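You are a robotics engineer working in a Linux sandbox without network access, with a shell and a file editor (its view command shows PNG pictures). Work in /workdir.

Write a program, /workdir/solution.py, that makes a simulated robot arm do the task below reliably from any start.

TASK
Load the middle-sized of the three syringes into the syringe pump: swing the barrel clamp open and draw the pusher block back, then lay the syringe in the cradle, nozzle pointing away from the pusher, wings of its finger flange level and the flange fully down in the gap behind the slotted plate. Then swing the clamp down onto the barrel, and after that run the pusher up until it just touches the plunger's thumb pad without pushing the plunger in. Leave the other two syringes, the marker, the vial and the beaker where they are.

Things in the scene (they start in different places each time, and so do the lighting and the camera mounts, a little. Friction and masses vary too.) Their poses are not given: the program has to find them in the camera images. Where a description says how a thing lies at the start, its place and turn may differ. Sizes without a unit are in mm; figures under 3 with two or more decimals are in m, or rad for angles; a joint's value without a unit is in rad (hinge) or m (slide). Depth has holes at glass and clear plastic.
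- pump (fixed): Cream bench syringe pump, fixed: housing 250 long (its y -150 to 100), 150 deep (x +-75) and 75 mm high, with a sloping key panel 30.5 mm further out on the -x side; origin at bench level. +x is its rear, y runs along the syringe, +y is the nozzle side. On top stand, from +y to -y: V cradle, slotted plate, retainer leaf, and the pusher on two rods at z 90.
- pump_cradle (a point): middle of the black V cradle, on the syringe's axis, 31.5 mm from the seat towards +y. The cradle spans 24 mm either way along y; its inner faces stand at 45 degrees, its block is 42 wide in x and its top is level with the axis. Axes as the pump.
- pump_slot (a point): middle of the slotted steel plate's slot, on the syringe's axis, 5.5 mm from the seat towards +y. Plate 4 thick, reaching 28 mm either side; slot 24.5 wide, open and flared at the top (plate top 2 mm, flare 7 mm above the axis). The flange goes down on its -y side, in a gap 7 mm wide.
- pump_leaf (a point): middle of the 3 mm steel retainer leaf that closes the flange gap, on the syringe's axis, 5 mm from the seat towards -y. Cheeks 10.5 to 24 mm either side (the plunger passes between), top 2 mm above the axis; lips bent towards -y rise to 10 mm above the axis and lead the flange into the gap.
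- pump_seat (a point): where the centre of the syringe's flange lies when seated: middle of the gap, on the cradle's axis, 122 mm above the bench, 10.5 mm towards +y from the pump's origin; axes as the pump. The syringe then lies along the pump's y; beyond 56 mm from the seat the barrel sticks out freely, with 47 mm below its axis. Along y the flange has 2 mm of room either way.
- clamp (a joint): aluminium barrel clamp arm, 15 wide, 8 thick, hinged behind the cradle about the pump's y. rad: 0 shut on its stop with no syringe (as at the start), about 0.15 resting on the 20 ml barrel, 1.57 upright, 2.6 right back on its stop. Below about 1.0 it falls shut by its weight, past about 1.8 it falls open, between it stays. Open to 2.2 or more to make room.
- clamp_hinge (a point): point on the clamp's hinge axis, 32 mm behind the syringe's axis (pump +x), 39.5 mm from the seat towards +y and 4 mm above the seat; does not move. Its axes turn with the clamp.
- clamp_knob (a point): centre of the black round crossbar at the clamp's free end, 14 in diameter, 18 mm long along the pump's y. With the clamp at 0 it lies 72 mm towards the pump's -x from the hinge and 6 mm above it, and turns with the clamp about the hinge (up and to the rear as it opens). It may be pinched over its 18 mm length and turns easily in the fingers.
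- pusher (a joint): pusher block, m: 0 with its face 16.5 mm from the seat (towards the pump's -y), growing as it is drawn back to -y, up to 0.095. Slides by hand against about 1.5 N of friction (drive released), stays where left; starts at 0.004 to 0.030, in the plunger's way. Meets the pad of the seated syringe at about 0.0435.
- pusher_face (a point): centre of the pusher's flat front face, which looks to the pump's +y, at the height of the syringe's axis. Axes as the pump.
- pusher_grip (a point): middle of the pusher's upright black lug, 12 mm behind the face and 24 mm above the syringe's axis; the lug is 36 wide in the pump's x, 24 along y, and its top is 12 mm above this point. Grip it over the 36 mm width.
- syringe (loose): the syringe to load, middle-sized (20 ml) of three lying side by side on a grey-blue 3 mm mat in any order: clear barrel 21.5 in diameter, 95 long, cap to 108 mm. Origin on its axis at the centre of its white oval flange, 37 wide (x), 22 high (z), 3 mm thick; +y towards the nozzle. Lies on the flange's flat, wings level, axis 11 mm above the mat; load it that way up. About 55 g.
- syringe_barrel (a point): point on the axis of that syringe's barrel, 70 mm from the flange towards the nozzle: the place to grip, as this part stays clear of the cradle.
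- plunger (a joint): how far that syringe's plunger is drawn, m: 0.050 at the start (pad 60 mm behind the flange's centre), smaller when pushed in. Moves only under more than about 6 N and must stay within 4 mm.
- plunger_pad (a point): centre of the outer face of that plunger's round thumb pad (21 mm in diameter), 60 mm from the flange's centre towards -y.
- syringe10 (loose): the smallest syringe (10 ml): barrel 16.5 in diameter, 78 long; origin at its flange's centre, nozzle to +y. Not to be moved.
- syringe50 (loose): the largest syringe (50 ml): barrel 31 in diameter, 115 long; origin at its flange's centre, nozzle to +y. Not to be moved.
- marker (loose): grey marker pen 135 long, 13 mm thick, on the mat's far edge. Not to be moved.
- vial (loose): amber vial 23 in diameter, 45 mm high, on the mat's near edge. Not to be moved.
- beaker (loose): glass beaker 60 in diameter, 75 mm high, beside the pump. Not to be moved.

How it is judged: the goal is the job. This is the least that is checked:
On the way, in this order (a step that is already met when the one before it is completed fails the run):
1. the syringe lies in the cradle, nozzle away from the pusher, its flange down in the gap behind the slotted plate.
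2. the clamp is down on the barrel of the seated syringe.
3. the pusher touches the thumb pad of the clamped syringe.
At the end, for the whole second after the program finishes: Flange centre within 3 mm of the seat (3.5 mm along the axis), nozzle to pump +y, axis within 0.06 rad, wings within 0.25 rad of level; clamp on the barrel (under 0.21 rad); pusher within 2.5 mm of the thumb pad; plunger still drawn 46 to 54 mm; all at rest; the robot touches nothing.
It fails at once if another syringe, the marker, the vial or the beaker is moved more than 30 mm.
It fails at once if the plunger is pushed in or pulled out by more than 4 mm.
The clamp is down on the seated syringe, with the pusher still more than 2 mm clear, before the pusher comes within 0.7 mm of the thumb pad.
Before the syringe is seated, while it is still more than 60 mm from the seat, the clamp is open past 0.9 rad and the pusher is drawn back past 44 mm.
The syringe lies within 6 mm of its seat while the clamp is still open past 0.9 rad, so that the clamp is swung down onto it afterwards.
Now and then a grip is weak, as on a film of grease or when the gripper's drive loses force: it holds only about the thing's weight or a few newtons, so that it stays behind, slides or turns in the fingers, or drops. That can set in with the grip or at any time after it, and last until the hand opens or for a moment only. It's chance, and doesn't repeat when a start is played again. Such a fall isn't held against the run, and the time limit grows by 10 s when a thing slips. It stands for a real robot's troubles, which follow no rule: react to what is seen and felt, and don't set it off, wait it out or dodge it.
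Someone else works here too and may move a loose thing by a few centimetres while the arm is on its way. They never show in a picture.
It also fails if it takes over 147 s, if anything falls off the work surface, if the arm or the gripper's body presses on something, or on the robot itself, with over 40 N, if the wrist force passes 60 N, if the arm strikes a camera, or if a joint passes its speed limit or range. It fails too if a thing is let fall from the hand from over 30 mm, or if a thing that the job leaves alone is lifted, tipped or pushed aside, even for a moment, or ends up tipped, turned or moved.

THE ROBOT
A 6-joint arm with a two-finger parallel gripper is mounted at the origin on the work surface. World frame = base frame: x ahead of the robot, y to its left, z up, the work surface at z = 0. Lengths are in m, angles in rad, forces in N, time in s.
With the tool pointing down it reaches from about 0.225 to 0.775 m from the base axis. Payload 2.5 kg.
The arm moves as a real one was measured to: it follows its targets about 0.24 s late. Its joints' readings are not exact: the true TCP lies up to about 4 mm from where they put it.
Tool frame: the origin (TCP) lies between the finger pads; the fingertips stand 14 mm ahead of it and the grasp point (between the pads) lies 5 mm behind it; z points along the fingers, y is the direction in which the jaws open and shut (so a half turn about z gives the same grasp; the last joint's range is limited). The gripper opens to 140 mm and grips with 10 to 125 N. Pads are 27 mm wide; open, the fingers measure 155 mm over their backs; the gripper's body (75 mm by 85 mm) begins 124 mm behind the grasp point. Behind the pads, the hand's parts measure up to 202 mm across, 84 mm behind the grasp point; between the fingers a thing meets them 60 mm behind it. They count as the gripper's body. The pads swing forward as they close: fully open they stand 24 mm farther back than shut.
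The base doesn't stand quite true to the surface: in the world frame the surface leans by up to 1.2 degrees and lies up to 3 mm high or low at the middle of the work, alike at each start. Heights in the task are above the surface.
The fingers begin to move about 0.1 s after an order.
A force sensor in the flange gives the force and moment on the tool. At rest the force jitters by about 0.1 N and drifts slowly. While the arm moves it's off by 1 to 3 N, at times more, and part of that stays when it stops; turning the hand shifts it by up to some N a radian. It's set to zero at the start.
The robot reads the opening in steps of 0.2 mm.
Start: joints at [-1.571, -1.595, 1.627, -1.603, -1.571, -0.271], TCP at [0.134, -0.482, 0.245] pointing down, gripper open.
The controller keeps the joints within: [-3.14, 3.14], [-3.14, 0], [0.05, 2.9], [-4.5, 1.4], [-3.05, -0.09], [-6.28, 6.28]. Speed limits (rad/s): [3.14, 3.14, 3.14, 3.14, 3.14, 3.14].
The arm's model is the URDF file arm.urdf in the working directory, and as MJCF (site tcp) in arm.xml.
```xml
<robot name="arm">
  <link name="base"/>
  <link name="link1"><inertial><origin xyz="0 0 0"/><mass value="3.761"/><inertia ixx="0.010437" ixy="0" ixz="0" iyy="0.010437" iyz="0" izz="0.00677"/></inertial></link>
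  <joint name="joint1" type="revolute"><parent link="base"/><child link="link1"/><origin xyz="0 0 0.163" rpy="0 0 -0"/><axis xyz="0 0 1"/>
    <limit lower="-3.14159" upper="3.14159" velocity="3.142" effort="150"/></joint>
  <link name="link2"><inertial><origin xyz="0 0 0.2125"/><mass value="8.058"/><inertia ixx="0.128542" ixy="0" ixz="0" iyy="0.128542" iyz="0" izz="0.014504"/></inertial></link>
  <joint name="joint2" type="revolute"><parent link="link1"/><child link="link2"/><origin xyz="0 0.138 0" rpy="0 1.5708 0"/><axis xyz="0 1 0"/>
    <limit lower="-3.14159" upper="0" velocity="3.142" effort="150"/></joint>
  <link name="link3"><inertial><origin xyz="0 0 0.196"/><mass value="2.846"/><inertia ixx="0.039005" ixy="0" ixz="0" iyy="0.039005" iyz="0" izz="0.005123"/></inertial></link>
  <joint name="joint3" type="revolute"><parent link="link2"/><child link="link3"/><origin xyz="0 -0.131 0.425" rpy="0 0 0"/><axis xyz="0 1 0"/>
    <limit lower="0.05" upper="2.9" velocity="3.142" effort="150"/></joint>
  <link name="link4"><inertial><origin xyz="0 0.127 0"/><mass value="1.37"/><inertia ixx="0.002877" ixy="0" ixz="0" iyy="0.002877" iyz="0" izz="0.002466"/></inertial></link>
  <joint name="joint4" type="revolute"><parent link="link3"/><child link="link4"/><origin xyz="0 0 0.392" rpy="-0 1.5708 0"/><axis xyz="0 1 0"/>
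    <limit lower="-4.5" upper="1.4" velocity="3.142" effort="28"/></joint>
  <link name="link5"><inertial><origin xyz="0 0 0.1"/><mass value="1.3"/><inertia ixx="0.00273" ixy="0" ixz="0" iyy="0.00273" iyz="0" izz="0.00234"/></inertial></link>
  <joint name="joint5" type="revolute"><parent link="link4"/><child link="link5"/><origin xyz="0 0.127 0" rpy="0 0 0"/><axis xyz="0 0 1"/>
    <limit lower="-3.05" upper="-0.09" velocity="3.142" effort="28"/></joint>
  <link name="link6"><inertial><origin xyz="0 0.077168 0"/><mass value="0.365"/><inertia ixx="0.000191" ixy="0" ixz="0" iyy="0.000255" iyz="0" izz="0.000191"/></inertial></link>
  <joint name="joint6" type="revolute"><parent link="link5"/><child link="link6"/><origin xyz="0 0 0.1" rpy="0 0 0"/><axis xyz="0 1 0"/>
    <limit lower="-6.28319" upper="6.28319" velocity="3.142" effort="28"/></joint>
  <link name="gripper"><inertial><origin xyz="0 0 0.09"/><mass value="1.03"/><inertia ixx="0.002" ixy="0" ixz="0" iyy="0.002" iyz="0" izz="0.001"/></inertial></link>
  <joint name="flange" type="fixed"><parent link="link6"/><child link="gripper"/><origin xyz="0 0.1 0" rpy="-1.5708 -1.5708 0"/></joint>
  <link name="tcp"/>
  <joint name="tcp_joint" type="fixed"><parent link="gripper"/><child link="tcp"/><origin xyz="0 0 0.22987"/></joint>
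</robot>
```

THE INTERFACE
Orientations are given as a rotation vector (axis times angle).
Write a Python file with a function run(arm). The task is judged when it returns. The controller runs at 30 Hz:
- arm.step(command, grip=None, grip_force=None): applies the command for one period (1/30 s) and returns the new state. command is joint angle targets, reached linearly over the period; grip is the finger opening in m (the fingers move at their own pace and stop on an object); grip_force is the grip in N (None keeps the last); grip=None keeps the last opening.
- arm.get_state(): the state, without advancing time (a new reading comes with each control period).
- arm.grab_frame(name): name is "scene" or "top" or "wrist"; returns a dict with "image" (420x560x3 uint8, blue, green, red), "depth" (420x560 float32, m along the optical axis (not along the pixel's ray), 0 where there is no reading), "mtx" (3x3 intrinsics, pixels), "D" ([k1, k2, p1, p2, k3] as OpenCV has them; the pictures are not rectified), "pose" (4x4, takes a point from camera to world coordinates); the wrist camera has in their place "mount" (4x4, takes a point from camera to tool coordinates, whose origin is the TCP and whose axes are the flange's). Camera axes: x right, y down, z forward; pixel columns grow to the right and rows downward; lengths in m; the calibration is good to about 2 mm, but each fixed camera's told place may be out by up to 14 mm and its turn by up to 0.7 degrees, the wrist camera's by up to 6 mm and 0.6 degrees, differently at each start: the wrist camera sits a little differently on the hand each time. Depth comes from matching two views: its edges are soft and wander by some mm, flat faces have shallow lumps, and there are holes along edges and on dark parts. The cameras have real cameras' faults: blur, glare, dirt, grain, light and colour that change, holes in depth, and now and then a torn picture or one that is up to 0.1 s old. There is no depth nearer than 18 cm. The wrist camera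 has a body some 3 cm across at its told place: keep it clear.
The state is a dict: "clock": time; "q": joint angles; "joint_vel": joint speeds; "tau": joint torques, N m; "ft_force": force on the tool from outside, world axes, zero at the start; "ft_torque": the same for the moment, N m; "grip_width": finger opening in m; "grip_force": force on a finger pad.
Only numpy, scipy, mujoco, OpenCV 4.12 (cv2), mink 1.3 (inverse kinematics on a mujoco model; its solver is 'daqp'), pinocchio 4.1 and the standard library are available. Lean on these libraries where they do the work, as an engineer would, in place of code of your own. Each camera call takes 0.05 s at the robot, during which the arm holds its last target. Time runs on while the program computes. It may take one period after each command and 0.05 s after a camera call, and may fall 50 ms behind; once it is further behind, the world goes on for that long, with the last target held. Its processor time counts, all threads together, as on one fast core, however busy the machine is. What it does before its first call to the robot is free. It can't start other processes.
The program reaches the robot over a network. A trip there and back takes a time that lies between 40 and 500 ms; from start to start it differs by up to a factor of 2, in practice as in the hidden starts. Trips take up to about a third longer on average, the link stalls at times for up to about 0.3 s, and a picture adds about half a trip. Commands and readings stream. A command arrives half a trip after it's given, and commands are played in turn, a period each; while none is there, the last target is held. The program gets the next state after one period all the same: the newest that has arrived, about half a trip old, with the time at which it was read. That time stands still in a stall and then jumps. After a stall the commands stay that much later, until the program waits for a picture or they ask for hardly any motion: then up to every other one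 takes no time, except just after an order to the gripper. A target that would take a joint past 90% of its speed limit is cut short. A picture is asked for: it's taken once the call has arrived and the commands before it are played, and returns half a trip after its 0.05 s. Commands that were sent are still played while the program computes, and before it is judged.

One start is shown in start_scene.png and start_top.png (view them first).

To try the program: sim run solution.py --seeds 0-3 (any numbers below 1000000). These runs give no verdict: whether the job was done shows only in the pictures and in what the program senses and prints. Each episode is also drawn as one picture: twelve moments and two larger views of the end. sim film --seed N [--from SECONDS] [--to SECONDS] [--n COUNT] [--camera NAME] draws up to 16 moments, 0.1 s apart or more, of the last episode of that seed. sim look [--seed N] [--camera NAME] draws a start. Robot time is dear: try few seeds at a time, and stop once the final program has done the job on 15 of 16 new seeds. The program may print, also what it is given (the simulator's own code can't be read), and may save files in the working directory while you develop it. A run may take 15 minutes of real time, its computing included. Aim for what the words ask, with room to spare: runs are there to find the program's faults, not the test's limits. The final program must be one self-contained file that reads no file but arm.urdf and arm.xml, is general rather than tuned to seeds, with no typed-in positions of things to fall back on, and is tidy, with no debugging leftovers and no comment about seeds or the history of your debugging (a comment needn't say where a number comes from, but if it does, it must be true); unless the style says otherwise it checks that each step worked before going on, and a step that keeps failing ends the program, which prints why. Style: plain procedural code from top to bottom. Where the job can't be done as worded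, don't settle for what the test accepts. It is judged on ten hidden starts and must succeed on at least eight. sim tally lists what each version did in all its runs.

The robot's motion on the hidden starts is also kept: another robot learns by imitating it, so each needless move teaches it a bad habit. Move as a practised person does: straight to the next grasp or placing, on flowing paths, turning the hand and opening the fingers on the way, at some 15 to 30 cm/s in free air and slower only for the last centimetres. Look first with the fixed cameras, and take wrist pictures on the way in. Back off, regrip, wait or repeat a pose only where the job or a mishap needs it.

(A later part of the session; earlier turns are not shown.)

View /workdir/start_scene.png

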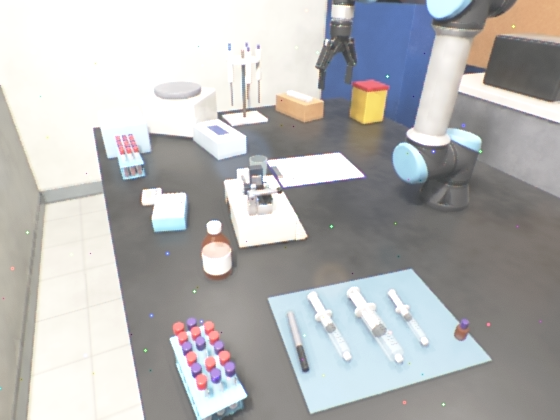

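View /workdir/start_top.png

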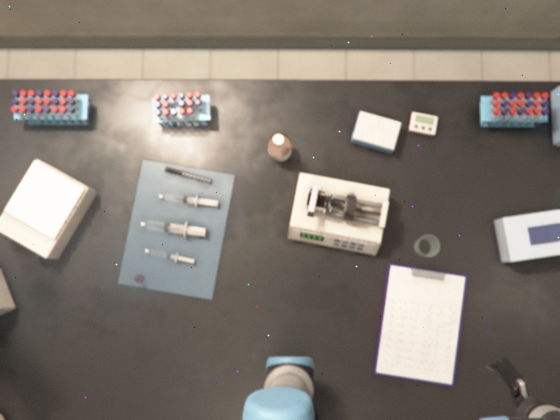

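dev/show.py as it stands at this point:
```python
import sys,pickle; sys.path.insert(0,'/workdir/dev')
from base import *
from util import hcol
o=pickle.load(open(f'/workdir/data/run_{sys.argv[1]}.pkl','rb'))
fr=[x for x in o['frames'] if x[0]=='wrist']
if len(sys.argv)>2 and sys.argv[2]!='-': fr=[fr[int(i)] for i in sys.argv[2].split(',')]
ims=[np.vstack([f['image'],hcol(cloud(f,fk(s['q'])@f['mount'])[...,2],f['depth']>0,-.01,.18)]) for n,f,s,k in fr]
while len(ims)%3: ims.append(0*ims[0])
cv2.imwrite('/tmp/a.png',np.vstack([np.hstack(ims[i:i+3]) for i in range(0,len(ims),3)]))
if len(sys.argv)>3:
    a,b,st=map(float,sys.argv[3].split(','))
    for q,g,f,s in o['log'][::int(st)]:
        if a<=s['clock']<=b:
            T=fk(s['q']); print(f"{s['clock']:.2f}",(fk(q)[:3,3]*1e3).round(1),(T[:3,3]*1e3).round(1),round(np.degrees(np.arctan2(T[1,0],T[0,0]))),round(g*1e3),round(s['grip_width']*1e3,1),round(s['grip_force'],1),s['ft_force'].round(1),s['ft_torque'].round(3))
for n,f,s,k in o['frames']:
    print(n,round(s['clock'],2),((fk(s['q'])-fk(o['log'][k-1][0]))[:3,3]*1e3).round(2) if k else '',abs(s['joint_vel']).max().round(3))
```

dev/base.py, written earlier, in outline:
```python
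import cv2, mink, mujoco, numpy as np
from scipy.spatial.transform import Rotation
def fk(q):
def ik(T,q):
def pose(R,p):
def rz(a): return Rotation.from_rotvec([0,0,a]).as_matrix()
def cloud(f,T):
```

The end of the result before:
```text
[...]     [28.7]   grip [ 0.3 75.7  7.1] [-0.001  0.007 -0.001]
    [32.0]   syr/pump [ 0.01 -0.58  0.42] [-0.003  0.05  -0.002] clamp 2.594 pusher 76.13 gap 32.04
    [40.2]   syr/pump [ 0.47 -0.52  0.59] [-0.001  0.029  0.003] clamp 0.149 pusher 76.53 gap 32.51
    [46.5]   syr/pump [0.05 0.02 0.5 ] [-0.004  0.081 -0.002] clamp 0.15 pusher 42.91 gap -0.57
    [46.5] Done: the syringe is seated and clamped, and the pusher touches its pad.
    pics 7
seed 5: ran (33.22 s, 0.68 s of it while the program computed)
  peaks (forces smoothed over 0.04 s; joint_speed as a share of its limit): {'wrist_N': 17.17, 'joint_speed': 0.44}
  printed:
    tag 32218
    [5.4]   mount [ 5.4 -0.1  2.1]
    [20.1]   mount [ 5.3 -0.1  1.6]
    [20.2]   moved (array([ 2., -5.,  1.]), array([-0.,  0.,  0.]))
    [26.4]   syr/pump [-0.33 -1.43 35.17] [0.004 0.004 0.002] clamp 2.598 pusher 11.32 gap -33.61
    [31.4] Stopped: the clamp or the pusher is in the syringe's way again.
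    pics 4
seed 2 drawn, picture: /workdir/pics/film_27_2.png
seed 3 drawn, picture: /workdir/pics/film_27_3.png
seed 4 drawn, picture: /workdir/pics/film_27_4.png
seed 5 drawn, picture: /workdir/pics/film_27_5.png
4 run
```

```bash
cd /workdir; python3 dev/show.py 142720 - 10,17,5
```

View /tmp/a.png

```text
10.09 [ 645.3 -108.   161.9] [ 637.4 -107.9  174.4] 2 0 17.1 17.7 [1.4 5.  5.6] [ 1.55  -1.118 -0.067]
10.27 [ 645.3 -108.   161.9] [ 643.2 -107.6  166.9] 2 32 17.1 17.7 [2.2 3.2 5. ] [ 1.381 -1.4   -0.081]
10.43 [ 645.3 -108.   164.1] [ 645.1 -107.4  163.9] 2 32 17.1 17.6 [0.5 4.  4. ] [ 1.329 -1.272 -0.065]
10.56 [ 645.  -108.2  178.3] [ 645.7 -107.4  163. ] 2 32 17.1 17.6 [0.8 4.7 4.3] [ 1.307 -1.2   -0.061]
10.75 [ 640.3 -112.1  194.7] [ 645.9 -107.4  162.6] 2 32 17.1 17.6 [1.  4.  3.8] [ 1.302 -1.146 -0.061]
10.86 [ 627.5 -122.8  197.3] [ 645.2 -107.9  162. ] 2 50 32.0 0.0 [-2.9  0.2 -0.2] [-0.042  0.009 -0.   ]
11.03 [ 612.2 -135.6  195.2] [ 645.2 -108.   162.5] 2 50 32.0 0.0 [-3.1 -0.1 -0.7] [-0.049  0.012 -0.007]
11.22 [ 596.8 -148.4  193.1] [ 645.1 -108.1  170.6] 2 50 32.0 0.0 [-3.4  0.1 -0.9] [-0.041  0.011 -0.009]
11.38 [ 581.4 -161.3  190.9] [ 643.1 -109.9  184.1] -1 50 32.0 0.0 [-2.2  0.5 -0.3] [-0.006 -0.028 -0.002]
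11.57 [ 566.3 -173.9  188.6] [ 634.9 -116.8  194.1] -9 50 37.9 0.0 [-2.6  1.4  0.2] [ 0.007 -0.031  0.001]
11.72 [ 555.7 -182.8  182. ] [ 624.2 -125.8  195.7] -19 50 50.0 0.0 [-1.5  1.3 -0.8] [-0.022 -0.012 -0.004]
11.92 [ 553.2 -184.9  167.9] [ 607.7 -139.7  194.4] -35 50 50.0 0.0 [0.2 0.8 0.3] [-0.033 -0.008 -0.001]
12.07 [ 553.1 -184.9  152.9] [ 594.1 -151.1  192.7] -48 50 50.0 0.0 [-0.8 -0.4 -1.5] [-0.035 -0.02  -0.003]
12.23 [ 553.1 -184.9  145.7] [ 578.8 -163.8  190.6] -63 50 50.0 0.0 [ 0.1 -0.9  0.1] [-0.045 -0.031  0.009]
12.38 [ 553.1 -184.9  145. ] [ 567.1 -173.7  187.6] -75 50 50.0 0.0 [-0.4  0.7  0.3] [-0.076  0.003 -0.001]
12.49 [ 553.1 -184.9  145. ] [ 560.1 -179.5  182.6] -82 50 50.0 0.0 [ 0.7 -0.3 -0.2] [-0.077  0.018 -0.006]
12.72 [ 553.1 -184.9  145. ] [ 554.4 -184.1  165.1] -87 0 50.0 0.0 [ 0.8  0.1 -0.2] [-0.054 -0.018  0.004]
12.83 [ 553.1 -184.9  145. ] [ 553.7 -184.6  156.8] -88 0 50.0 0.0 [-0.2 -1.3 -0.8] [-0.063 -0.026  0.005]
13.03 [ 553.1 -184.9  145. ] [ 553.2 -184.8  148. ] -88 0 50.0 0.0 [ 0.4 -0.6 -0.6] [-0.038 -0.028 -0.002]
13.26 [ 553.1 -184.9  145. ] [ 553.1 -184.9  145.4] -88 0 50.0 0.0 [-0.3 -1.2 -1. ] [-0.051 -0.031  0.001]
13.43 [ 553.1 -184.9  145. ] [ 554.  -184.9  145.5] -88 0 34.8 32.6 [ 8.3 -0.7  0.5] [ 0.051 -2.043 -0.042]
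13.60 [ 553.2 -186.3  144.9] [ 554.  -184.9  145.5] -88 0 34.8 32.7 [ 7.5 -0.3  1.3] [ 0.1   -1.931 -0.038]
13.76 [ 553.4 -195.5  144.7] [ 554.  -184.9  145.5] -88 0 34.8 32.7 [ 7.5 -0.2  1.6] [ 0.117 -1.92  -0.042]
13.88 [ 553.9 -211.3  144.4] [ 554.  -184.9  145.5] -88 0 34.8 32.7 [ 7.5 -0.   1.5] [ 0.12  -1.919 -0.041]
14.08 [ 554.4 -227.9  144.1] [ 554.  -184.9  145.5] -88 0 34.8 32.7 [ 7.5 -0.1  1.5] [ 0.143 -1.919 -0.036]
14.26 [ 554.8 -243.7  143.7] [ 554.  -185.5  145.5] -88 0 34.8 32.7 [6.6 1.4 1.9] [ 0.592 -1.81  -0.044]
14.42 [ 555.1 -252.9  143.5] [ 554.2 -190.4  145.4] -88 0 34.8 32.8 [6.8 1.3 3.3] [ 0.646 -1.752 -0.071]
14.54 [ 555.1 -254.3  143.5] [ 554.5 -198.6  145.3] -88 0 34.8 32.9 [5.7 2.  3.7] [ 0.682 -1.608 -0.06 ]
14.76 [ 555.1 -254.3  143.5] [ 555.2 -217.9  145.1] -88 0 34.8 33.1 [6.2 2.4 5.8] [ 0.692 -1.634 -0.043]
14.93 [ 555.1 -254.3  143.5] [ 555.8 -234.4  144.9] -88 0 34.8 33.2 [6.2 1.1 7.5] [ 0.668 -1.791 -0.042]
14.93 [ 555.1 -254.3  143.5] [ 555.8 -234.4  144.9] -88 50 34.8 33.2 [6.2 1.1 7.5] [ 0.668 -1.791 -0.042]
15.21 [ 555.1 -254.3  145.8] [ 556.3 -250.7  144.7] -88 50 34.8 33.3 [7.6 1.2 8.7] [ 0.593 -2.18  -0.047]
15.41 [ 555.2 -254.2  160.5] [ 556.5 -253.5  144.7] -88 50 34.8 33.3 [9. 1. 8.] [ 0.609 -2.362 -0.063]
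15.57 [ 555.8 -246.   180.9] [ 556.5 -254.1  144.7] -88 50 34.8 33.3 [9.4 0.7 7.2] [ 0.607 -2.38  -0.068]
15.71 [ 558.1 -215.   188.5] [ 555.3 -254.2  143.7] -88 50 49.5 0.0 [ 1.5 -0.9 -1.2] [-0.056 -0.036  0.015]
15.88 [ 561.3 -172.5  189.1] [ 555.1 -254.3  144.1] -88 36 50.0 0.0 [ 1.  -1.  -1.3] [-0.043 -0.039  0.008]
16.07 [ 564.6 -129.6  189.5] [ 555.1 -254.1  152.5] -88 36 50.0 0.0 [-1.1 -0.6 -3.7] [-0.049 -0.032  0.003]
16.26 [567.8 -86.6 189.8] [ 555.6 -250.   169.9] -89 36 50.0 0.0 [ 0.3 -1.2  0.4] [-0.138 -0.022 -0.001]
16.40 [571.  -43.6 190.1] [ 556.9 -235.6  180.8] -89 36 50.0 0.0 [-1.3 -2.9 -0.2] [-0.181 -0.019  0.004]
16.55 [574.3  -1.1 190.1] [ 559.3 -207.3  186.4] -91 36 35.5 0.0 [ 0.8 -2.2 -1.1] [-0.101 -0.032  0.005]
16.68 [576.9  34.5 184.8] [ 561.9 -176.1  188.3] -92 36 35.5 0.0 [ 1.  -1.8 -0.7] [-0.058 -0.027  0.007]
16.82 [578.7  58.3 170.6] [ 564.7 -140.7  189.2] -94 36 35.5 0.0 [ 1.  -1.4 -2.4] [-0.047 -0.035  0.006]
top 0.53  0.002
wrist 4.96 [-0.01 -0.01  0.  ] 0.002
wrist 19.27 [-0.   -0.02  0.02] 0.002
wrist 25.41 [-0.03  0.02 -0.05] 0.003
```

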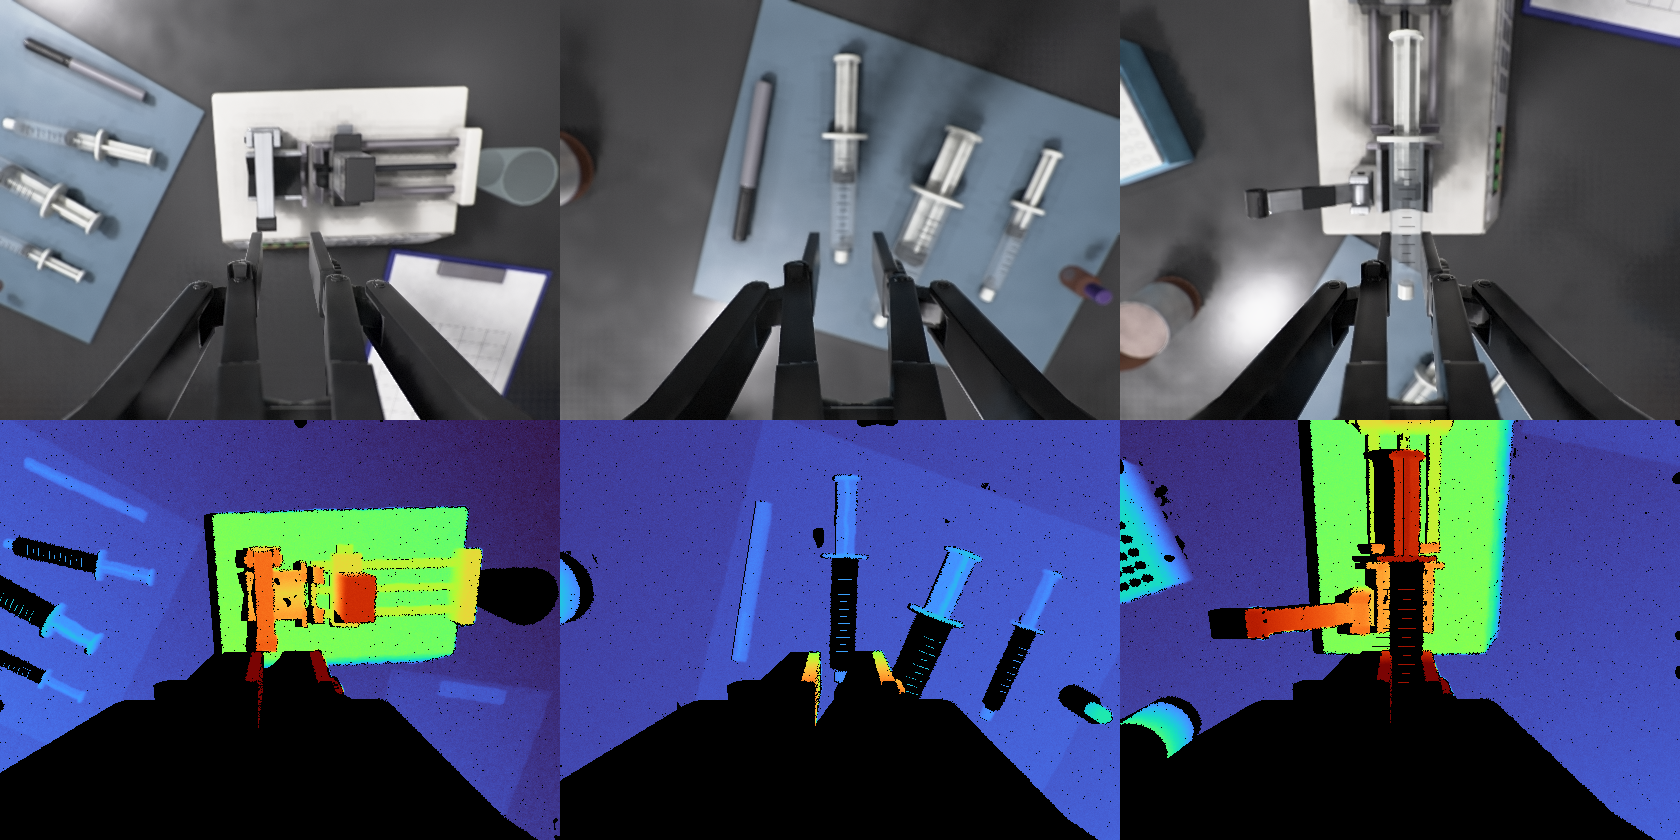

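```bash
cd /workdir; python3 dev/show.py 104439 - 26.5,29,3 | head -30;  python3 dev/show.py 56350 - 27.6,30,3 | head -24; python3 dev/show.py 56350 - 42,46,4 | head -32
cat > dev/peaks.py <<'E'
import sys,pickle; sys.path.insert(0,'/workdir/dev')
from base import *
for tag in sys.argv[1:]:
    o=pickle.load(open(f'/workdir/data/run_{tag}.pkl','rb')); L=o['log']; out=[]; i=0
    while i<len(L):
        if L[i][1]==0:
            j=i
            while j<len(L) and L[j][1]==0: j+=1
            S=[l[3] for l in L[i:j+12]]; F=np.array([s['ft_force']-S[0]['ft_force'] for s in S]); k=np.linalg.norm(F,axis=1).argmax()
            g=[s['grip_force'] for s in S if s['grip_force']>0]
            out.append(f"{S[0]['clock']:.1f}-{S[-1]['clock']:.1f} F{F[k].round(0)} g{np.min(g[3:-3]) if len(g)>8 else 0:.0f}"); i=j
        else: i+=1
    print(tag,' | '.join(out))
E
python3 dev/peaks.py 104439 56350 142720 32218
```

```text
26.58 [574.5 -71.6 142. ] [575.3 -72.8 163.8] -100 0 19.3 30.4 [-1.1 -1.8 -0.9] [ 0.008 -0.049  0.015]
26.68 [574.4 -71.5 138. ] [575.3 -72.7 163. ] -100 0 19.3 30.4 [-1.  -1.8 -0. ] [ 0.015 -0.037  0.033]
26.78 [574.3 -71.5 134.4] [575.1 -72.6 161.7] -100 0 19.3 30.4 [-0.9 -1.8  0.1] [ 0.015 -0.031  0.029]
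26.83 [574.3 -71.4 131.5] [575.1 -72.5 161.1] -100 0 19.3 30.4 [-0.8 -1.4  0.5] [ 0.007 -0.025  0.023]
26.92 [574.2 -71.4 129.6] [575.1 -72.4 159.8] -100 0 19.3 30.4 [-1.2 -1.2  0. ] [ 0.011 -0.029  0.02 ]
27.00 [574.2 -71.4 128.9] [574.9 -72.2 157.4] -100 0 19.3 30.4 [-1.5 -0.8 -1. ] [ 0.016 -0.03   0.022]
27.16 [574.2 -71.4 128.8] [574.7 -71.9 151.2] -99 0 19.3 30.4 [ 0.3 -0.8 -0.2] [ 0.003 -0.026  0.013]
27.24 [574.2 -71.4 128.8] [574.6 -71.8 147.6] -99 0 19.3 30.4 [-0.7 -1.4 -1.7] [ 0.003 -0.037  0.029]
27.38 [574.2 -71.4 128.8] [574.5 -71.6 141.9] -99 0 19.3 30.4 [-1.9 -0.9 -1.1] [ 0.004 -0.048  0.022]
27.49 [574.2 -71.4 128.8] [574.4 -71.5 137.5] -99 0 19.3 30.4 [ 0.2 -1.4 -0.8] [ 0.012 -0.027  0.017]
27.59 [574.2 -71.4 128.8] [574.3 -71.5 134.2] -99 0 19.3 30.4 [-1.4 -1.7 -0.3] [ 0.013 -0.041  0.026]
27.64 [574.2 -71.4 128.8] [574.3 -71.4 132.9] -99 36 19.3 30.4 [-0.4 -1.2 -0.1] [ 0.013 -0.02   0.018]
27.74 [574.2 -71.4 129.2] [574.2 -71.4 130.8] -99 36 19.3 30.4 [-0.5 -0.1 -0.1] [ 0.007 -0.033  0.009]
27.88 [574.2 -71.4 132.6] [574.2 -71.4 129.5] -99 36 19.3 30.4 [-0.6 -1.7  0.5] [-0.003 -0.14   0.038]
27.94 [574.2 -71.4 141.5] [574.3 -71.4 129.3] -99 36 19.3 30.5 [-0.3 -1.2  0.8] [-0.027 -0.258  0.028]
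28.05 [574.2 -71.4 155.1] [574.4 -71.4 129.1] -99 36 19.3 30.5 [-0.  -1.2  0.9] [-0.05  -0.339  0.037]
28.17 [574.5 -71.6 170.2] [574.4 -71.4 129. ] -99 36 23.4 0.0 [-0.5 -1.  -0.1] [-0.024 -0.024  0.016]
28.29 [576.6 -72.7 182.8] [574.2 -71.4 128.8] -99 36 35.5 0.0 [-1.2 -1.4  0.4] [-0.02  -0.023  0.026]
28.35 [581.7 -75.6 190.4] [574.2 -71.4 128.9] -99 36 35.5 0.0 [-0.7 -1.5  0.6] [-0.022 -0.027  0.025]
28.44 [589.5 -80.  193.9] [574.2 -71.4 129.7] -99 36 35.5 0.0 [-0.2 -1.1 -0.6] [-0.012 -0.03   0.023]
28.57 [598.4 -85.  195.7] [574.1 -71.4 134.7] -99 32 35.5 0.0 [-0.7 -1.5 -1.2] [-0.021 -0.042  0.022]
28.69 [607.4 -90.1 197.3] [574.2 -71.4 144.9] -99 32 35.5 0.0 [ 0.4 -1.5 -1.2] [-0.018 -0.034  0.035]
28.77 [616.4 -95.1 199. ] [574.5 -71.5 154.8] -99 32 35.5 0.0 [-0.8 -0.5 -0.6] [-0.013 -0.023  0.026]
28.89 [ 625.4 -100.2  200.6] [575.9 -72.3 169.4] -101 32 35.5 0.0 [-1.5 -0.3 -1.5] [-0.001 -0.012  0.02 ]
28.97 [ 634.4 -105.3  202.3] [577.9 -73.4 177.5] -103 32 35.5 0.0 [-1.4 -0.9 -1. ] [ 0.002 -0.004  0.03 ]
top 0.47  0.002
wrist 4.97 [-0.01 -0.   -0.  ] 0.002
wrist 18.69 [-0.   -0.02  0.02] 0.001
wrist 25.75 [-0.03  0.02 -0.05] 0.001
wrist 30.63 [-0.05  0.03 -0.01] 0.009
27.68 [609.5 -54.  140.8] [609.  -55.8 163.2] -100 0 19.3 30.3 [-0.4  2.7 -0.3] [ 0.078 -0.018 -0.015]
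27.78 [609.5 -53.9 136.8] [609.1 -55.6 162.6] -100 0 19.3 30.3 [-0.6  2.9  0.1] [ 0.077 -0.023 -0.009]
27.88 [609.4 -53.8 133.2] [609.2 -55.4 161.1] -100 0 19.3 30.3 [-0.6  2.6  0.4] [ 0.061 -0.018 -0.006]
27.98 [609.4 -53.8 130.5] [609.4 -55.  158.1] -99 0 19.3 30.3 [-0.7  2.7 -0.1] [ 0.064 -0.021 -0.   ]
28.08 [609.4 -53.8 129. ] [609.5 -54.6 154.4] -99 0 19.3 30.3 [-1.3  2.7 -0.6] [ 0.066  0.    -0.004]
28.15 [609.4 -53.8 128.5] [609.5 -54.4 151.7] -99 0 19.3 30.3 [-0.   3.4 -1.3] [ 0.06  -0.037 -0.015]
28.23 [609.4 -53.8 128.5] [609.6 -54.3 148.4] -99 0 19.3 30.3 [-0.5  2.1 -0.4] [ 0.039 -0.046 -0.012]
28.32 [609.4 -53.8 128.5] [609.5 -54.1 144.3] -99 0 19.3 30.3 [0.1 1.1 0.3] [ 0.061 -0.025 -0.014]
28.46 [609.4 -53.8 128.5] [609.5 -54.  138.5] -99 0 19.3 30.3 [ 0.2  2.6 -0.6] [ 0.06  -0.039 -0.015]
28.48 [609.4 -53.8 128.5] [609.5 -53.9 137.5] -99 0 19.3 30.3 [ 0.   1.7 -0.8] [ 0.034 -0.042 -0.011]
28.58 [609.4 -53.8 128.5] [609.4 -53.9 134.1] -99 36 19.3 30.3 [-1.   2.7 -0.1] [ 0.061 -0.009 -0.003]
28.77 [609.4 -53.8 128.5] [609.3 -53.8 130.1] -99 36 19.3 30.3 [-0.3  3.  -0.1] [ 0.081 -0.023 -0.01 ]
28.83 [609.4 -53.8 129.6] [609.3 -53.7 129.5] -99 36 19.3 30.3 [-0.4  2.3 -0.2] [ 0.053 -0.019 -0.009]
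28.88 [609.4 -53.8 134.6] [609.3 -53.7 129.1] -99 36 19.3 30.3 [-0.2  2.4 -0. ] [ 0.055 -0.02  -0.01 ]
29.04 [609.4 -53.8 145.3] [609.4 -53.8 128.7] -99 36 19.3 30.3 [-0.2  2.8  0.8] [ 0.052 -0.152 -0.003]
29.18 [609.4 -53.8 159.8] [609.4 -53.8 128.6] -99 36 23.4 0.0 [-0.5  3.1  0.3] [ 0.059 -0.018 -0.01 ]
29.27 [610.1 -54.1 174.4] [609.4 -53.7 128.5] -99 36 35.3 0.0 [-0.6  3.2  0.1] [ 0.055 -0.015 -0.004]
29.35 [613.  -55.8 185.5] [609.4 -53.7 128.6] -99 36 35.5 0.0 [-1.   3.2 -0.2] [ 0.047 -0.007 -0.002]
29.45 [619.2 -59.3 191.5] [609.3 -53.7 129.7] -99 36 35.5 0.0 [-0.2  3.3 -0.3] [ 0.054 -0.019 -0.019]
29.54 [627.5 -64.1 194.2] [609.3 -53.7 132.7] -99 32 35.5 0.0 [-0.   2.5 -0.8] [ 0.022 -0.026 -0.01 ]
29.68 [636.5 -69.1 195.9] [609.4 -53.7 143. ] -99 32 35.5 0.0 [ 0.4  2.2 -0.8] [ 0.017 -0.026 -0.008]
29.78 [645.4 -74.2 197.6] [609.7 -53.9 154.5] -100 32 35.5 0.0 [1.1 1.9 0.6] [ 0.036 -0.027 -0.022]
29.82 [654.4 -79.3 199.2] [609.9 -54.  158.6] -100 32 35.5 0.0 [0.9 1.7 0.3] [ 0.036 -0.019 -0.01 ]
29.90 [663.4 -84.4 200.9] [610.8 -54.5 168.6] -101 32 35.5 0.0 [-0.5  2.7  0.9] [ 0.063  0.022 -0.004]
42.18 [ 580.6 -231.8  143.5] [ 580.7 -231.8  143.8] 80 0 34.8 30.2 [10.   4.7 -0.3] [ 0.141 -0.115  0.002]
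42.27 [ 580.6 -231.8  143.5] [ 580.7 -231.8  143.8] 80 0 34.8 30.7 [10.3  4.5  4.3] [ 0.236 -0.221 -0.005]
42.48 [ 580.7 -231.1  143.5] [ 580.7 -231.8  143.8] 80 0 34.8 30.8 [10.2  4.8  4.3] [ 0.248 -0.184 -0.002]
42.59 [ 581.2 -227.8  143.5] [ 580.7 -231.8  143.8] 80 0 34.8 30.8 [10.4  4.9  4.4] [ 0.246 -0.168 -0.003]
42.73 [ 582.2 -221.9  143.6] [ 580.7 -231.8  143.8] 80 0 34.8 30.8 [10.3  4.9  4.8] [ 0.258 -0.175  0.   ]
42.87 [ 583.3 -215.4  143.6] [ 580.7 -231.8  143.8] 80 0 34.8 30.8 [10.5  4.4  4.3] [ 0.246 -0.17   0.   ]
42.96 [ 584.4 -209.1  143.7] [ 580.7 -231.8  143.8] 80 0 34.8 30.8 [10.   4.   4.2] [ 0.082 -0.164  0.006]
43.14 [ 585.2 -204.2  143.7] [ 580.9 -230.7  143.8] 80 0 34.8 30.8 [9.9 2.2 2.9] [-0.398 -0.129  0.035]
43.26 [ 585.7 -201.5  143.7] [ 581.3 -227.8  143.8] 80 0 34.8 30.8 [9.7 1.8 2.4] [-0.379 -0.082  0.045]
43.41 [ 586.  -199.9  143.8] [ 582.3 -222.1  143.9] 80 0 34.8 30.8 [9.3 1.8 3.5] [-0.374  0.01   0.035]
43.53 [ 586.2 -198.8  143.8] [ 583.2 -216.5  143.9] 80 0 34.8 30.8 [9.6 2.1 3.5] [-0.353  0.087  0.04 ]
43.66 [ 586.2 -198.3  143.8] [ 584.2 -211.   144. ] 80 0 34.8 30.8 [8.3 3.3 3.2] [-0.29  0.2   0.03]
43.81 [ 586.2 -198.3  143.8] [ 585.  -205.8  144. ] 80 0 34.8 30.8 [10.   2.8  3.4] [-0.285  0.202  0.028]
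43.92 [ 586.2 -198.3  143.8] [ 585.5 -203.   144. ] 80 0 34.8 30.8 [9.1 3.1 3.5] [-0.263  0.227  0.036]
44.08 [ 586.2 -198.3  143.8] [ 585.8 -200.8  144.1] 80 0 34.8 30.8 [9.7 3.4 2.4] [-0.265  0.249  0.039]
44.17 [ 586.2 -198.3  143.8] [ 586.  -199.8  144.1] 80 50 34.8 30.8 [9.1 1.9 2.8] [-0.629  0.26   0.037]
44.30 [ 586.2 -198.3  143.9] [ 586.1 -199.2  144.1] 80 50 34.8 30.8 [8.4 2.2 2.9] [-0.632  0.303  0.048]
44.46 [ 586.2 -198.3  147.5] [ 586.1 -198.9  144.1] 80 50 34.8 30.8 [8.6 2.1 2.7] [-0.628  0.306  0.053]
44.61 [ 586.2 -198.3  159.8] [ 586.2 -198.8  144.1] 80 50 34.8 30.8 [8.4 1.9 3.5] [-0.635  0.302  0.054]
44.72 [ 586.  -200.4  178.9] [ 586.1 -198.8  144. ] 80 50 37.2 0.0 [10.   5.5 -1. ] [ 0.282 -0.338  0.116]
44.88 [ 585.4 -207.3  196.6] [ 586.2 -198.3  143.8] 80 50 50.0 0.0 [10.3  3.9 -0.3] [ 0.102 -0.344  0.128]
45.00 [ 584.8 -213.2  205.3] [ 586.2 -198.3  145.1] 80 50 50.0 0.0 [ 9.8  4.3 -0.9] [ 0.103 -0.337  0.126]
45.12 [ 584.7 -214.3  206.6] [ 586.2 -198.3  150. ] 80 50 50.0 0.0 [10.7  4.7 -1.5] [ 0.107 -0.354  0.129]
45.27 [ 584.7 -214.3  206.6] [ 586.3 -199.   163.6] 80 50 50.0 0.0 [11.   4.7 -0.8] [ 0.132 -0.368  0.131]
45.38 [ 584.7 -214.3  206.6] [ 586.2 -201.4  176.8] 80 50 50.0 0.0 [11.1  4.2  0.3] [ 0.104 -0.357  0.122]
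45.52 [ 584.7 -214.3  206.6] [ 585.8 -205.6  190.2] 80 50 50.0 0.0 [9.8 4.5 0.9] [ 0.129 -0.333  0.126]
45.62 [ 584.7 -214.3  206.6] [ 585.5 -209.   197.1] 80 50 50.0 0.0 [11.1  5.2 -0.2] [ 0.107 -0.355  0.13 ]
top 0.53  0.002
wrist 5.19 [-0. -0. -0.] 0.002
wrist 19.82 [ 0.01 -0.02  0.01] 0.003
wrist 26.82 [-0.03  0.02 -0.05] 0.002
wrist 31.85 [-0.01  0.   -0.  ] 0.002
104439 6.6-10.5 F[4. 9. 8.] g16 | 12.6-15.2 F[19.  0. -2.] g33 | 20.4-27.9 F[-1.  1. 11.] g30 | 32.2-36.1 F[-8. -8.  5.] g16 | 40.3-43.2 F[-7. -3.  5.] g30
56350 6.6-10.6 F[-5.  7.  7.] g16 | 12.8-15.3 F[20. -3.  4.] g33 | 21.5-28.9 F[-11.  -0.  -3.] g30 | 33.2-37.3 F[2. 8. 6.] g16 | 41.6-44.6 F[-0.  1.  4.] g31
142720 6.5-10.5 F[6. 4. 5.] g16 | 12.7-15.4 F[9. 1. 9.] g33 | 20.9-29.8 F[-3. -0.  4.] g31
32218 6.8-11.0 F[6. 5. 5.] g16 | 13.2-15.8 F[17. -0.  2.] g33 | 21.7-31.4 F[ 1. -2.  9.] g31
```

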